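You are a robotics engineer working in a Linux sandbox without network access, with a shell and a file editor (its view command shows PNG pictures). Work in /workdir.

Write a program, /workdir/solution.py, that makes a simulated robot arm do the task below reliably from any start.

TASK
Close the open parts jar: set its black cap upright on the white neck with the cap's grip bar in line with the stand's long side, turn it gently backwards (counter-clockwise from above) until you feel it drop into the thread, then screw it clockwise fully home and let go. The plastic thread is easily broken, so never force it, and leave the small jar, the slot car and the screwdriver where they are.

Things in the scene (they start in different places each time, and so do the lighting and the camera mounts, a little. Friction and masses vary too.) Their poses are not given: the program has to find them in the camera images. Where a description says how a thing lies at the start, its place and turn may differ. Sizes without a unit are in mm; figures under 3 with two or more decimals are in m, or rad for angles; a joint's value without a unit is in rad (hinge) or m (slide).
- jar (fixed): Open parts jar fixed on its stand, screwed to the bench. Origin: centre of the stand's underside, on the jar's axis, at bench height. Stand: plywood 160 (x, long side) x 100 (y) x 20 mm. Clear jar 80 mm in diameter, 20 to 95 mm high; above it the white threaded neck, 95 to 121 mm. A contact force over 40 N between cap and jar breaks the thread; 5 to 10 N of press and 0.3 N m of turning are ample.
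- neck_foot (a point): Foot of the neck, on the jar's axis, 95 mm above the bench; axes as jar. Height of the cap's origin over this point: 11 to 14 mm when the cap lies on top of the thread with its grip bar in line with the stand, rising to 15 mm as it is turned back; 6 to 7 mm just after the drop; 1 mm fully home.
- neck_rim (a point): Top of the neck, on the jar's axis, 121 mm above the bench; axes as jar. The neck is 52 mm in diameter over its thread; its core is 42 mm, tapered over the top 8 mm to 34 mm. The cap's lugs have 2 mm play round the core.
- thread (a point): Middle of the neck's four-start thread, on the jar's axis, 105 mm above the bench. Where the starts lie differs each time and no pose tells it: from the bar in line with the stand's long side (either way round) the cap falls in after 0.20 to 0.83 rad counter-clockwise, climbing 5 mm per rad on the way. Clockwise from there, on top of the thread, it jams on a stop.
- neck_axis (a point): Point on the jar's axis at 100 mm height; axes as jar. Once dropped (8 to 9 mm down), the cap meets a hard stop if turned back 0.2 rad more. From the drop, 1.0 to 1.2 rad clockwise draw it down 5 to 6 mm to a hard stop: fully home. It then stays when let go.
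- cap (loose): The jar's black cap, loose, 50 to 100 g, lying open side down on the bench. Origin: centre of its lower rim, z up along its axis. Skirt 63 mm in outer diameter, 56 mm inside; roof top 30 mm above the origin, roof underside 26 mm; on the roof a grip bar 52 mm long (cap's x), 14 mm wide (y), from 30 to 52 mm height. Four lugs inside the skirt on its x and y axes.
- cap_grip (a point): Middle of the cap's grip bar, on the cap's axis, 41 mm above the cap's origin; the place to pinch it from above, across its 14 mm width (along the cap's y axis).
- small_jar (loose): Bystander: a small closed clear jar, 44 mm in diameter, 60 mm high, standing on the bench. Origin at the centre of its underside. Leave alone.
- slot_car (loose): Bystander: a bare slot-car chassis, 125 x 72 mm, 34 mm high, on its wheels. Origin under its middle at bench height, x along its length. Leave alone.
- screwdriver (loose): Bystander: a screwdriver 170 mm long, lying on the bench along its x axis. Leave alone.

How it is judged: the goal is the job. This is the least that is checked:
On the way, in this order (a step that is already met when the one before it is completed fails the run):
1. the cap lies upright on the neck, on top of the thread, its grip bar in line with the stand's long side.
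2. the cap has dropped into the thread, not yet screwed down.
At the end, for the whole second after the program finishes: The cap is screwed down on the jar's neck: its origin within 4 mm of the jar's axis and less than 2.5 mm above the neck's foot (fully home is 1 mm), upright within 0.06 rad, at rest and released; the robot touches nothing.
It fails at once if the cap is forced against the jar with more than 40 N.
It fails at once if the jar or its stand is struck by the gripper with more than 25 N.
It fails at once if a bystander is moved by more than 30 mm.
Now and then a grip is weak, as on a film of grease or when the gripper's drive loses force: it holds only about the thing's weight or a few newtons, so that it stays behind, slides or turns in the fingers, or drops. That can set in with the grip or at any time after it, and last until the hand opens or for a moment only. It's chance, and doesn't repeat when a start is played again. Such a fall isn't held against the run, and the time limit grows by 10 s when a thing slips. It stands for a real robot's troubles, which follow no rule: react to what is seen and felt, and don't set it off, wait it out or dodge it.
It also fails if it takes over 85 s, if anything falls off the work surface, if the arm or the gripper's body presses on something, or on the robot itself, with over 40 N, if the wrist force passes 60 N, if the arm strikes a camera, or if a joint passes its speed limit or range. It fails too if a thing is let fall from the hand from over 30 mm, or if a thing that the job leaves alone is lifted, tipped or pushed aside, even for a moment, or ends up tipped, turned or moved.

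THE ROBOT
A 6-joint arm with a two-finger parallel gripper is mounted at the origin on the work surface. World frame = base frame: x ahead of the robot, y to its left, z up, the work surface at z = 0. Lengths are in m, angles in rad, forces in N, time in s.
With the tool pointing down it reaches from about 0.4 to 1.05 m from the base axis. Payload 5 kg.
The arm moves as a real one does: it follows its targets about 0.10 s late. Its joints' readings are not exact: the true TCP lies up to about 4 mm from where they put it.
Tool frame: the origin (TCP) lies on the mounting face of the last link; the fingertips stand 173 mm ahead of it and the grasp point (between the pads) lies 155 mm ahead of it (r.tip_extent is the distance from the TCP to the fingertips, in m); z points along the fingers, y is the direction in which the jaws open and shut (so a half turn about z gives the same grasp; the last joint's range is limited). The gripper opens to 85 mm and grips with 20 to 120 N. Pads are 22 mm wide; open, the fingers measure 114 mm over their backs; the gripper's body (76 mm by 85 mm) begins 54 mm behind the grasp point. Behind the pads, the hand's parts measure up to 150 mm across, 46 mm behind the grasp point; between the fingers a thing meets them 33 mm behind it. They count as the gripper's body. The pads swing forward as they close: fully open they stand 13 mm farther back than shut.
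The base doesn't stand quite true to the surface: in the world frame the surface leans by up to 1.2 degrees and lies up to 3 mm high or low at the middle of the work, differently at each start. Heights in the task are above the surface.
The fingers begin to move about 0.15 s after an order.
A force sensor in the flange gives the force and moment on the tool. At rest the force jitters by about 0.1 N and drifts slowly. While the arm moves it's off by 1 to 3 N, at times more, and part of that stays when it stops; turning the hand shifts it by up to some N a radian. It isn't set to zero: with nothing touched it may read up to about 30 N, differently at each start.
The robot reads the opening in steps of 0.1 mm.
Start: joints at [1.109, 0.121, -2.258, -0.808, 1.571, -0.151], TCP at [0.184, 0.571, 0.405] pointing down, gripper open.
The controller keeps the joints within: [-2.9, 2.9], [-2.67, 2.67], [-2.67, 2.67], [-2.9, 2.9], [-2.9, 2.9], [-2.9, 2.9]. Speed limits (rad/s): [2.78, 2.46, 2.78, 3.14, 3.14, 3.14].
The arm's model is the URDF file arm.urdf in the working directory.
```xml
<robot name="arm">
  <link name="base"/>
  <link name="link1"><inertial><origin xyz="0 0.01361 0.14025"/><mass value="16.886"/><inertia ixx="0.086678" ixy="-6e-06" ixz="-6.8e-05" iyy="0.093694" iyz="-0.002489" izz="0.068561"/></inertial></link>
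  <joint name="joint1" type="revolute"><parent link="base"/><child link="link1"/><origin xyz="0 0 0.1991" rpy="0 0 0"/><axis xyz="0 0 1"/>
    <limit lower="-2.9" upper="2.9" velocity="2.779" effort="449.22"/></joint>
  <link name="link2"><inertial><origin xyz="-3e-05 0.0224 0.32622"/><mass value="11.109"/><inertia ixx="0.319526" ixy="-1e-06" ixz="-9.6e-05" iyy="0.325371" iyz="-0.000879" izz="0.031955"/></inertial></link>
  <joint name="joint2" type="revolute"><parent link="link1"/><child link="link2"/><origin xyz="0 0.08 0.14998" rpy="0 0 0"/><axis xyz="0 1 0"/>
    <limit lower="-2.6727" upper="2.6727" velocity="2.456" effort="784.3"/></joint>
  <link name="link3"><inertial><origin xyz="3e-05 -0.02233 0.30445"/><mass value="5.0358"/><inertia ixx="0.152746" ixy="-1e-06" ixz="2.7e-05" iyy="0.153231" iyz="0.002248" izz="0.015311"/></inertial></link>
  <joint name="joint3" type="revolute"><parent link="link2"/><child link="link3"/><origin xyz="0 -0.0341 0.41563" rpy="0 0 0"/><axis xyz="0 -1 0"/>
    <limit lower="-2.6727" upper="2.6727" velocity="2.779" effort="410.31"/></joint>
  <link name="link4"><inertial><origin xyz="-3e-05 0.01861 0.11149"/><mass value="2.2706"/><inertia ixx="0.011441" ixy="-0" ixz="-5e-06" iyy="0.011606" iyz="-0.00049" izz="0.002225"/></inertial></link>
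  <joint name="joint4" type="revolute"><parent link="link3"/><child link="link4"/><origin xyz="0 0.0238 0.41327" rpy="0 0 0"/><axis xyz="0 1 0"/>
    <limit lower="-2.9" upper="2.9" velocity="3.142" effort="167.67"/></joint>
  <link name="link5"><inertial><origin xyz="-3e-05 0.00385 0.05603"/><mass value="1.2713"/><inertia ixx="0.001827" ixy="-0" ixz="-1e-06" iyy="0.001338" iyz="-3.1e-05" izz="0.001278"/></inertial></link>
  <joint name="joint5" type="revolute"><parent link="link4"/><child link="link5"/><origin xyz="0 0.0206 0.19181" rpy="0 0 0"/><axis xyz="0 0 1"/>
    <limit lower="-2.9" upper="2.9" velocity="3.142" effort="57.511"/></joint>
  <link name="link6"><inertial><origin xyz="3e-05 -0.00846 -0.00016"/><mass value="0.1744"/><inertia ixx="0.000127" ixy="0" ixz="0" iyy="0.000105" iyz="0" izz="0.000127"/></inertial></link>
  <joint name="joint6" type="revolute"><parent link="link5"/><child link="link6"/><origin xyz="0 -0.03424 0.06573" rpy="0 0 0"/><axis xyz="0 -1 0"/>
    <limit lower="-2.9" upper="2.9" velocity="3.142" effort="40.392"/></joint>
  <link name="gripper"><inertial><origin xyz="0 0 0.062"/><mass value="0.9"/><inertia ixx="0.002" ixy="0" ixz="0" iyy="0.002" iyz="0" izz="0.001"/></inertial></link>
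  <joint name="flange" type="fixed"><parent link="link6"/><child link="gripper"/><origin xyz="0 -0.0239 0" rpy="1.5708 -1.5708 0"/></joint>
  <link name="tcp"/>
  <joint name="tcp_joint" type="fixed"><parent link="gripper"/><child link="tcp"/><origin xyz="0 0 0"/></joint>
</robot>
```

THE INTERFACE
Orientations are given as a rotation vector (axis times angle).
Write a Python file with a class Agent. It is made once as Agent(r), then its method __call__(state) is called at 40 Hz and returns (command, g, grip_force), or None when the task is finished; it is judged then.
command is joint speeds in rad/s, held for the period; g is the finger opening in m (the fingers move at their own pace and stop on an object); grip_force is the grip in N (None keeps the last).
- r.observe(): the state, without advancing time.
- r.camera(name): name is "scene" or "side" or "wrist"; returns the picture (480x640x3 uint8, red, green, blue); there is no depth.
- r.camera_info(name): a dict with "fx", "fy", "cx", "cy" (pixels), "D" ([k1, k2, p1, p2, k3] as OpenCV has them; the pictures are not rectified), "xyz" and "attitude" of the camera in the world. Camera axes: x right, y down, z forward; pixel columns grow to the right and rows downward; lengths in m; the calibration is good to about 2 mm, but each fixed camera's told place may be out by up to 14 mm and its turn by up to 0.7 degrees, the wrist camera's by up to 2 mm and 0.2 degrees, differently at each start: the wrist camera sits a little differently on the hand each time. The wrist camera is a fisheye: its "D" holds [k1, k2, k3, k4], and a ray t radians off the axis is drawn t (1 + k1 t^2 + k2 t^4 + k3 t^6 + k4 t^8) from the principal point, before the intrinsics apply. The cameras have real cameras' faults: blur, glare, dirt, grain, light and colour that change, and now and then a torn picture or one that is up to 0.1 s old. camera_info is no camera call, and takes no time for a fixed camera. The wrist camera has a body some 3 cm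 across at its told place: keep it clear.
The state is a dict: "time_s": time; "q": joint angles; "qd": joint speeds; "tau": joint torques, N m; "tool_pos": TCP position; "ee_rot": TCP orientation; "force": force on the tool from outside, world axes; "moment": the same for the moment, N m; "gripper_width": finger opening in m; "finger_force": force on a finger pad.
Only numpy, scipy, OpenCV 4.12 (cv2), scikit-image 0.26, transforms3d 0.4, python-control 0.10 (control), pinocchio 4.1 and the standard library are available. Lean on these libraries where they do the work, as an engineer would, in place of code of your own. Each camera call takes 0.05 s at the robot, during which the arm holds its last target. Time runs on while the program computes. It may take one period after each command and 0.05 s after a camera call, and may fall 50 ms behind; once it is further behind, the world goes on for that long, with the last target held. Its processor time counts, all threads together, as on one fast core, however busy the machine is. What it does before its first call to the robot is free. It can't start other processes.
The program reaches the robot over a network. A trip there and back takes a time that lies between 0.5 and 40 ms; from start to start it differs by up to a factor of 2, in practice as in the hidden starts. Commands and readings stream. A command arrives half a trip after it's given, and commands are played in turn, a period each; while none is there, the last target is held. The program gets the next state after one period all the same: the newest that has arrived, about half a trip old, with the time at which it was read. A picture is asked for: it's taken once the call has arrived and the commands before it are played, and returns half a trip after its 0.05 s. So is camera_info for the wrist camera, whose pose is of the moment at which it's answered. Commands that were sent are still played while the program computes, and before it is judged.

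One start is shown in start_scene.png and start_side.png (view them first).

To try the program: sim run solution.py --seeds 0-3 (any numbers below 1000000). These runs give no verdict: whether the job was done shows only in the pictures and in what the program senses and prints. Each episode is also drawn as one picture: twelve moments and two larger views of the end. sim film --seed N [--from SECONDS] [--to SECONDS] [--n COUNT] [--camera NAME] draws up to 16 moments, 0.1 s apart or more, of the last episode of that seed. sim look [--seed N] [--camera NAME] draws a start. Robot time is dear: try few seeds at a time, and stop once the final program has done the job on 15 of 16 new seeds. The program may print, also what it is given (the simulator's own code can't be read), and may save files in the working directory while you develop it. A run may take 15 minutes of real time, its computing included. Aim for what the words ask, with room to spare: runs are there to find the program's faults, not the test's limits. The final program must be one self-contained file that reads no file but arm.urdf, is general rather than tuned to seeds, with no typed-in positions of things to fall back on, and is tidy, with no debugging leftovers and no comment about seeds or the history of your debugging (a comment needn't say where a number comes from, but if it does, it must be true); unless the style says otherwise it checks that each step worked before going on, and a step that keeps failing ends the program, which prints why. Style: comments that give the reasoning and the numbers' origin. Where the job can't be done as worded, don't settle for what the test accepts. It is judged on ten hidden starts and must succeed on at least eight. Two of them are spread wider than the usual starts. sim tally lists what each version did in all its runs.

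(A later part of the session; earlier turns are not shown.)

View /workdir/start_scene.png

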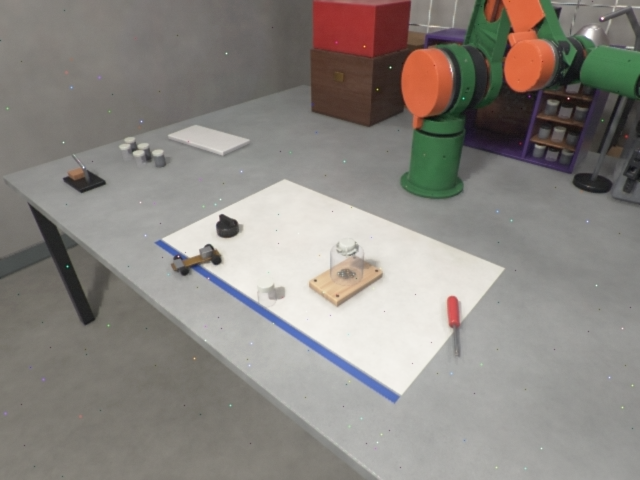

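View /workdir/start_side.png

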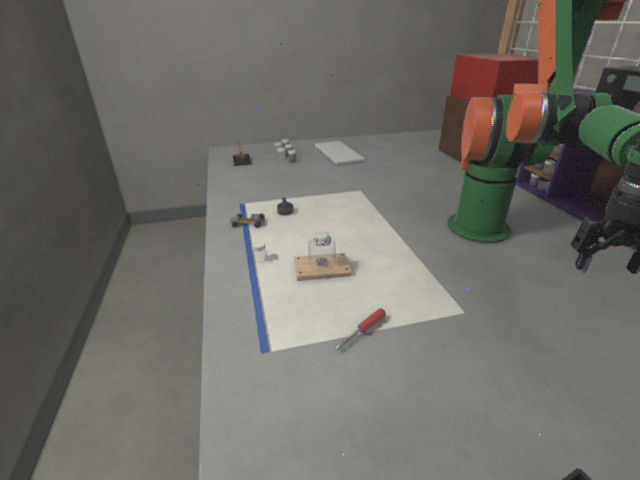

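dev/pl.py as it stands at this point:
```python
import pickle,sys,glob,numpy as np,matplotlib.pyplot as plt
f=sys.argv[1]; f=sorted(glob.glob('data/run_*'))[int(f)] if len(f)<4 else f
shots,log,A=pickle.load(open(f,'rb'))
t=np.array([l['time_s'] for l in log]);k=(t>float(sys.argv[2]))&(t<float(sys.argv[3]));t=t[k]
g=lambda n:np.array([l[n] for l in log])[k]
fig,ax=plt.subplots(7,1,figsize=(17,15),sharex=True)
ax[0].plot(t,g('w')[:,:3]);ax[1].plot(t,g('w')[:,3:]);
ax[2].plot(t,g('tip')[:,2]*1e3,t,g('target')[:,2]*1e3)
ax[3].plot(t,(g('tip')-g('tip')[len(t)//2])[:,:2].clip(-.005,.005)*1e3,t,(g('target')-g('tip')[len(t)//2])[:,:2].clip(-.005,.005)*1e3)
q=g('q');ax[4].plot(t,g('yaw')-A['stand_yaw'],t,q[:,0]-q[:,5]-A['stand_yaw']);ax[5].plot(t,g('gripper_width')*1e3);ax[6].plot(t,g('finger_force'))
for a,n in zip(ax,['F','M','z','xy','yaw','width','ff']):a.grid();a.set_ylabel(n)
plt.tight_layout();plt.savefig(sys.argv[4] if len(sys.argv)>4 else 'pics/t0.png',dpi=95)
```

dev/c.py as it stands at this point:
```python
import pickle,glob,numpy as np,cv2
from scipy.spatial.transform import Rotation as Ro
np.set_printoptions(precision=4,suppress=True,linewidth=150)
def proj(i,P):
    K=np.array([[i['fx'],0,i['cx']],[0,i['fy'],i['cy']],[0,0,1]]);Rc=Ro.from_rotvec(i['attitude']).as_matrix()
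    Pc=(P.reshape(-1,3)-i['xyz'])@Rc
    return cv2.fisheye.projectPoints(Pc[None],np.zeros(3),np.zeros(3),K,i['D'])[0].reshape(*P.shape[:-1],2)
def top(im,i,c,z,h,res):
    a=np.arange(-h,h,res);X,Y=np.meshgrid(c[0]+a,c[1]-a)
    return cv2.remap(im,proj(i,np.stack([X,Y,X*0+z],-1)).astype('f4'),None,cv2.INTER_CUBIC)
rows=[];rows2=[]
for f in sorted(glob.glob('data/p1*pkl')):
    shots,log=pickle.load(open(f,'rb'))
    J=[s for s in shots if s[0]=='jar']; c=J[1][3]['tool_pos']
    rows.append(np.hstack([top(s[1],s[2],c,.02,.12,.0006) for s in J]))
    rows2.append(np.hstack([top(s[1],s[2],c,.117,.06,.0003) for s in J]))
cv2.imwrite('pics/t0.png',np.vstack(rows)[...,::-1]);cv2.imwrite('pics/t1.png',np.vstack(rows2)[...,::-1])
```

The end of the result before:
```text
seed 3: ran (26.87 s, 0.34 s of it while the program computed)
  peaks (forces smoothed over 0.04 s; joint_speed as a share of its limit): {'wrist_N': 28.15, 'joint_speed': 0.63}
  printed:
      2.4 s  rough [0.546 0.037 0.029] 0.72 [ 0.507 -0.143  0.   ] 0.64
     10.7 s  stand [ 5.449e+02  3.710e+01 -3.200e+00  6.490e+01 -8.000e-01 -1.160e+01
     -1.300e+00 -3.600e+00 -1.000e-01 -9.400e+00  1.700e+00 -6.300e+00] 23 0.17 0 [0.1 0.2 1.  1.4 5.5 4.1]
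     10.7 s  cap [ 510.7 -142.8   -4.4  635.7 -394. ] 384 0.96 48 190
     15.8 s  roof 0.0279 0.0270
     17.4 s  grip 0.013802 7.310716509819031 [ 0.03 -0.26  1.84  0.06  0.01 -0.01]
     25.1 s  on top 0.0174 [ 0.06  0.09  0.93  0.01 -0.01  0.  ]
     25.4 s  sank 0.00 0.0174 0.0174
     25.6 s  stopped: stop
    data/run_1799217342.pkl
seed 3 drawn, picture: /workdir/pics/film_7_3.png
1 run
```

```bash
cd /workdir; python dev/pl.py -1 13 27
```

View /workdir/pics/t0.png

View /workdir/pics/film_7_3.png

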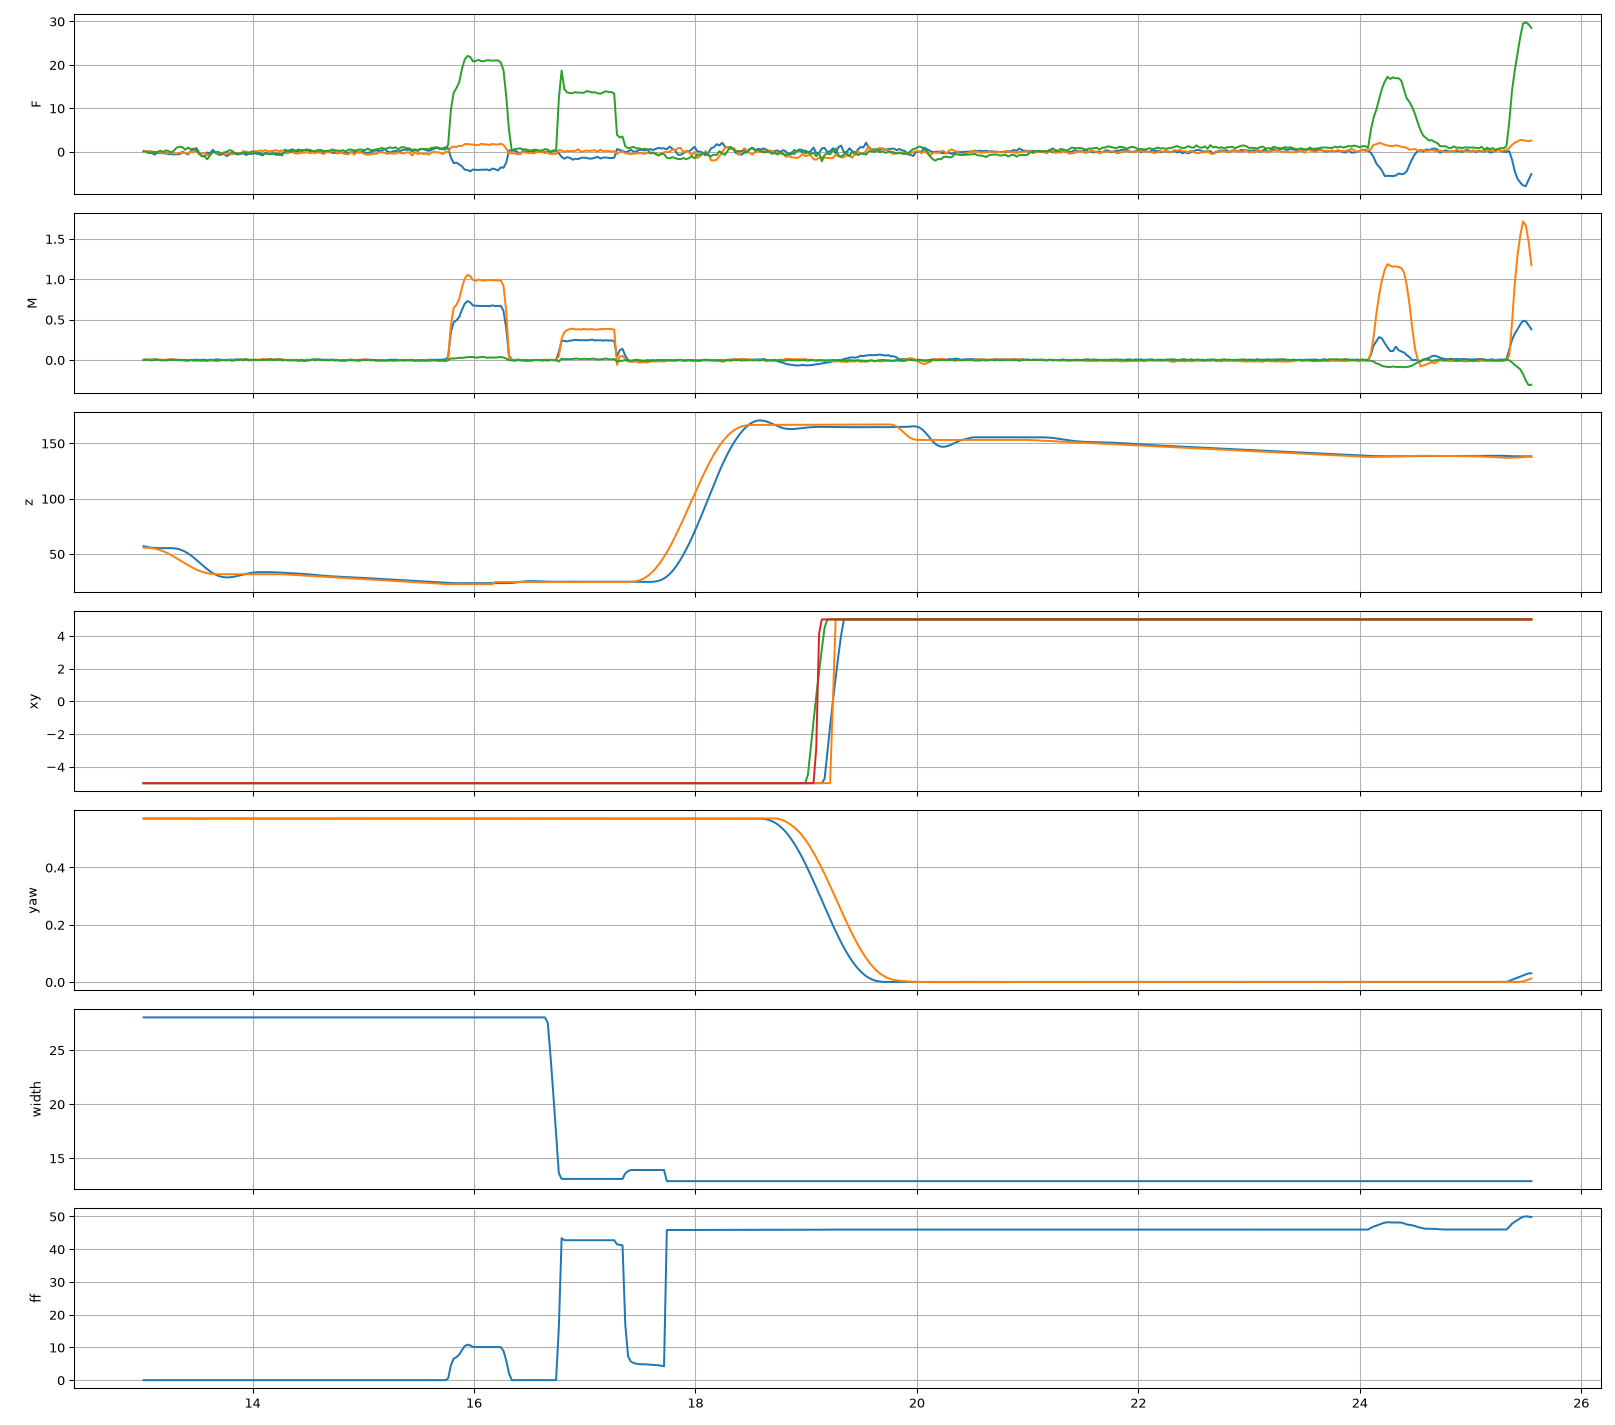

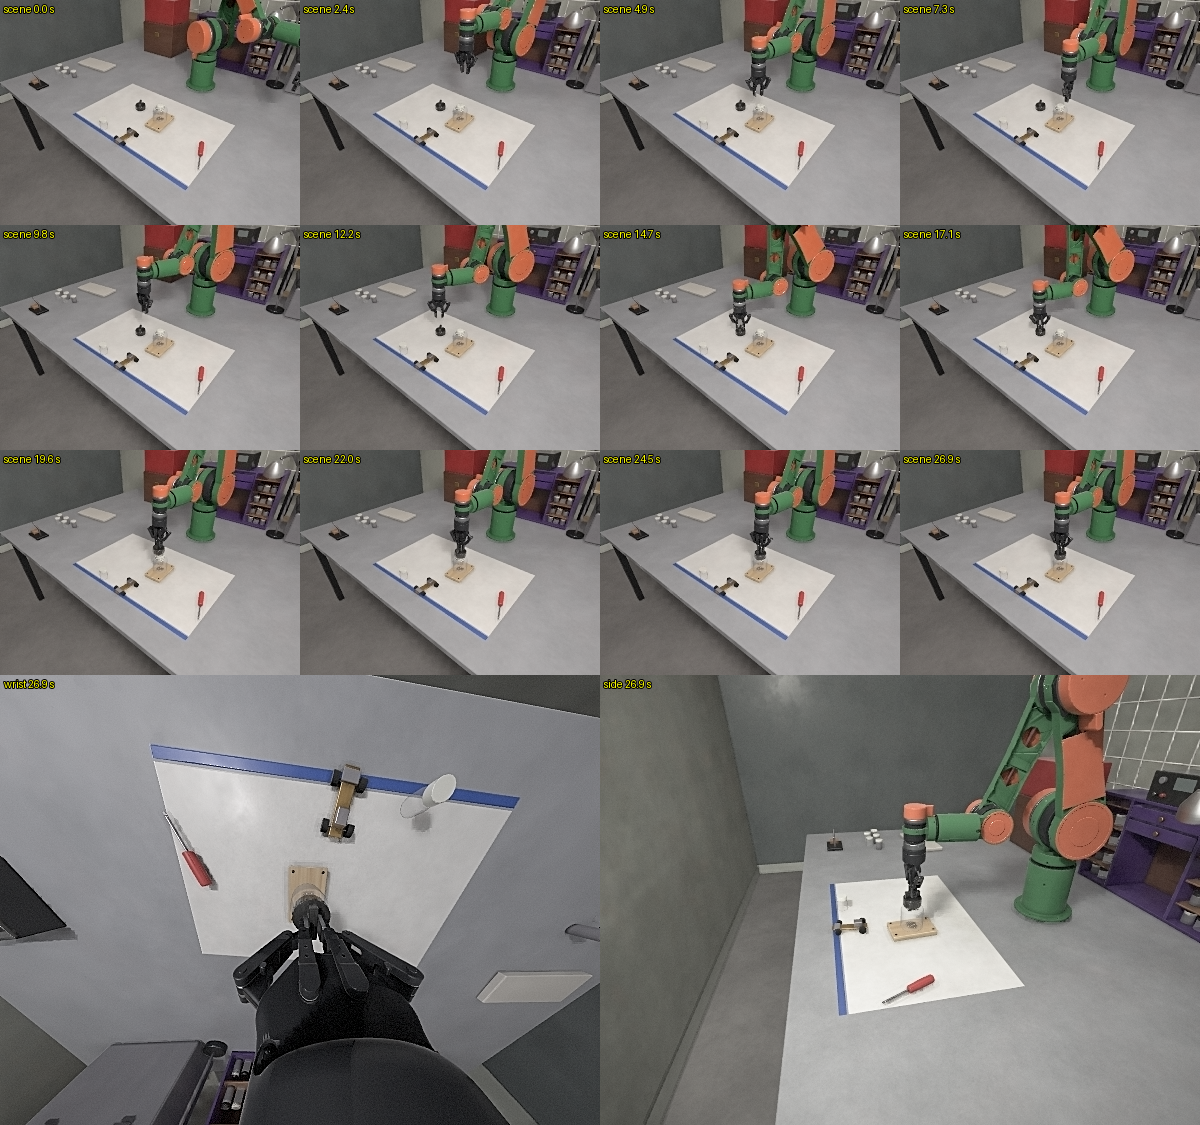

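```bash
cd /workdir; cat > dev/f.py <<'EOF'
import pickle,sys,glob,numpy as np,matplotlib.pyplot as plt,cv2
shots,log,A=pickle.load(open(sorted(glob.glob('data/run_*'))[-1],'rb'))
g=lambda n:np.array([l[n] for l in log]);t=g('time_s')
fig,ax=plt.subplots(4,3,figsize=(19,14))
for j,(a,b) in enumerate([(13.3,18),(19.5,22.5),(23.5,25.7)]):
    k=(t>a)&(t<b)
    ax[0,j].plot(t[k],g('tip')[k,2]*1e3,'.-',t[k],g('target')[k,2]*1e3)
    if j==0: ax[0,j].set_ylim(21,35)
    ax[1,j].plot(t[k],g('w')[k,:3],'.-')
    ax[2,j].plot(t[k],((g('tip')-g('target'))[k]*1e3).clip(-4,4))
    ax[3,j].plot(t[k],(g('tau')[k]-g('tau')[k][-1])[:,:4])
for a in ax.flat:a.grid()
plt.tight_layout();plt.savefig('pics/t0.png',dpi=95)
cv2.imwrite('pics/t1.png',cv2.resize(shots[-1][0][160:360,200:440,::-1],None,fx=4,fy=4,interpolation=cv2.INTER_CUBIC))
EOF
python dev/f.py
```

View /workdir/pics/t0.png

View /workdir/pics/t1.png

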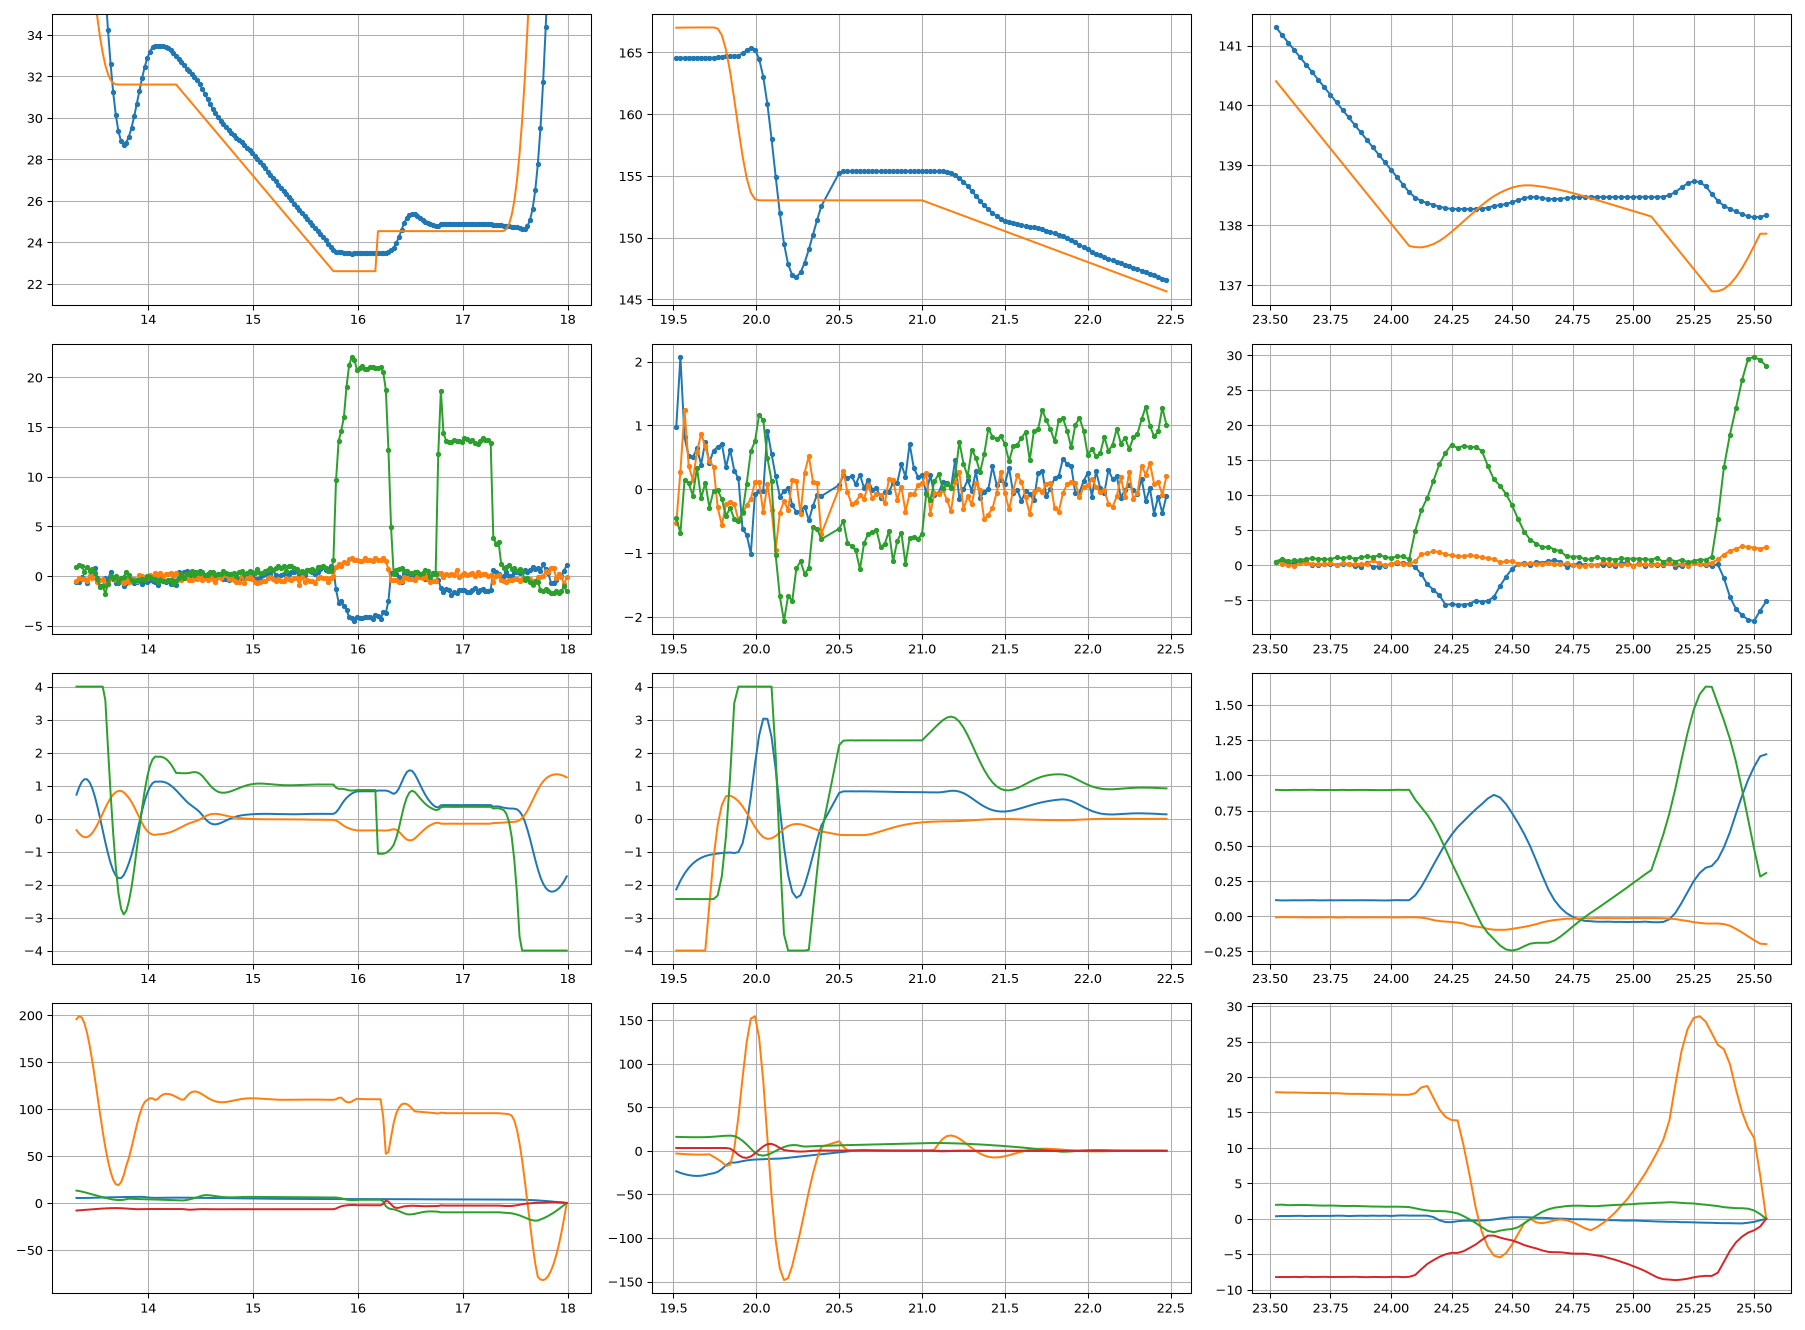

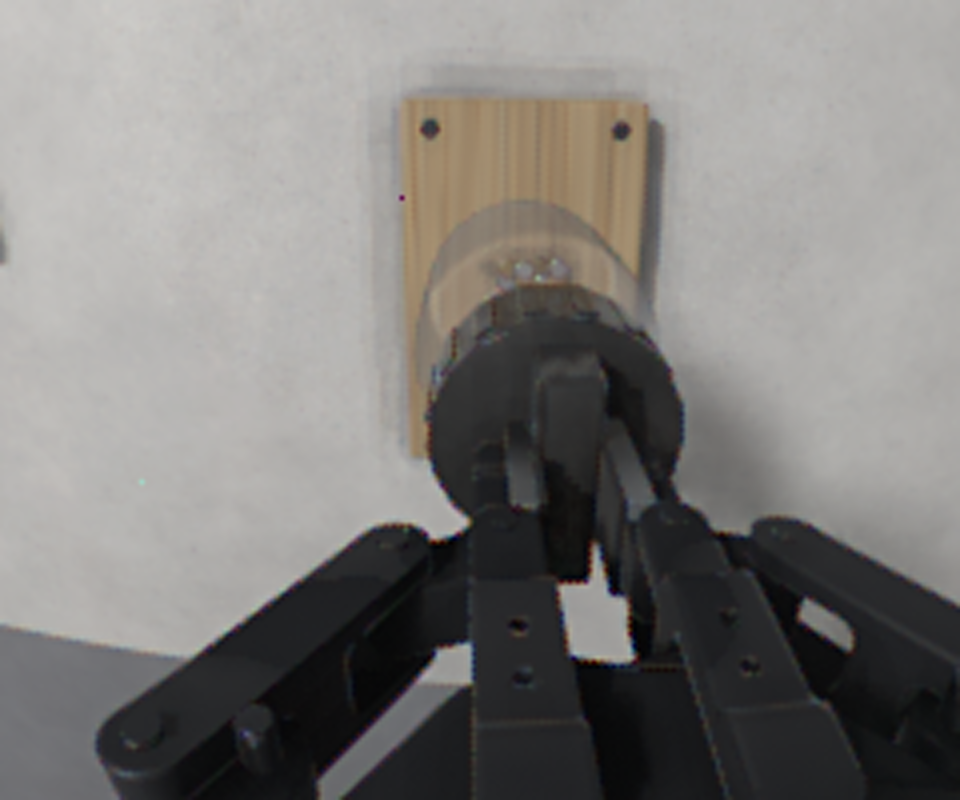

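```bash
cd /workdir; cat > dev/g.py <<'EOF'
import pickle,sys,glob,numpy as np,matplotlib.pyplot as plt,pinocchio as pin
np.set_printoptions(precision=3,suppress=True,linewidth=170)
shots,log=pickle.load(open('data/p1_615_651.pkl','rb'))
g=lambda n:np.array([l[0][n] for l in log]);t=g('time_s');q=g('q');qd=g('qd');tau=g('tau');qc=np.array([l[1] for l in log])
m=pin.buildModelFromUrdf('arm.urdf');d=m.createData()
G=np.array([pin.computeGeneralizedGravity(m,d,x).copy() for x in q])
fig,ax=plt.subplots(4,3,figsize=(19,14))
for j in range(4):
    ax[j,0].plot(t,tau[:,j]-G[:,j]); ax[j,1].plot(t,qd[:,j],t,np.gradient(qc[:,j])/.025)
    ax[j,2].plot(t,(qc-q)[:,j].clip(-.004,.004)*1e3)
    qdd=np.gradient(qd[:,j],t)
    Mq=np.array([pin.rnea(m,d,q[i],qd[i],np.gradient(qd,t,axis=0)[i])[j] for i in range(len(t))])
    k=abs(qd[:,j])>.01
    A=np.c_[qdd,qd[:,j],np.sign(qd[:,j]),t*0+1][k];y=(tau[:,j]-Mq)[k];c=np.linalg.lstsq(A,y,rcond=None)[0];print(j,'arm,visc,coul,off',c,(y-A@c).std())
    best=[]
    for dl in np.arange(0.025,.2,.0125):
        r=np.interp(np.arange(len(t))-dl/.025,np.arange(len(t)),qc[:,j]);rd=np.gradient(r)/.025;e=r-q[:,j]
        ok=np.convolve(np.gradient(t)>.03,np.ones(9),'same')==0
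        A=np.c_[e,qd[:,j],rd,np.gradient(rd)/.025,np.cumsum(e)*.025,t*0+1][ok];y=(tau-G)[ok,j];c=np.linalg.lstsq(A,y,rcond=None)[0];best.append(((y-A@c).std(),dl,c))
    for b in sorted(best,key=lambda b:b[0])[:2]:print('   ',b)
for a in ax.flat:a.grid()
plt.tight_layout();plt.savefig('pics/t0.png',dpi=95)
EOF
python dev/g.py
```

View /workdir/pics/t0.png

```text
0 arm,visc,coul,off [19.747  6.022  5.123 -0.568] 0.9995293243634927
    (np.float64(3.0668120544338096), np.float64(0.13750000000000004), array([3083.382, -205.238,  217.865,   17.388, 1936.122,   -1.844]))
    (np.float64(4.229038005476498), np.float64(0.12500000000000003), array([3767.006, -206.407,  178.4  ,   15.374,  552.52 ,    7.957]))
1 arm,visc,coul,off [62.197 18.739 10.391 -0.077] 2.363642479845043
    (np.float64(9.961225332552074), np.float64(0.16250000000000003), array([2147.108, -160.662,  250.905,   66.58 , -855.44 ,    4.544]))
    (np.float64(10.069439946096221), np.float64(0.17500000000000004), array([1056.501, -164.567,  229.673,   72.276, -307.243,    2.401]))
2 arm,visc,coul,off [18.793  9.887  7.841  0.086] 1.0605268772984808
    (np.float64(5.979340718033685), np.float64(0.15000000000000005), array([1268.367,  -92.792,  122.945,   17.417, 3193.113,  -15.753]))
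    (np.float64(6.152274620625246), np.float64(0.13750000000000004), array([3647.75 , -119.851,  133.086,   15.028, 2908.381,  -15.021]))
3 arm,visc,coul,off [ 2.298  1.176  1.654 -0.008] 0.10491427714922544
    (np.float64(0.5278143334184919), np.float64(0.12500000000000003), array([1174.265,  -54.24 ,   44.319,    2.794,  324.686,   -1.348]))
    (np.float64(0.5819110947366767), np.float64(0.11250000000000002), array([1144.179,  -59.952,   36.127,    1.898,   74.705,   -1.147]))
```

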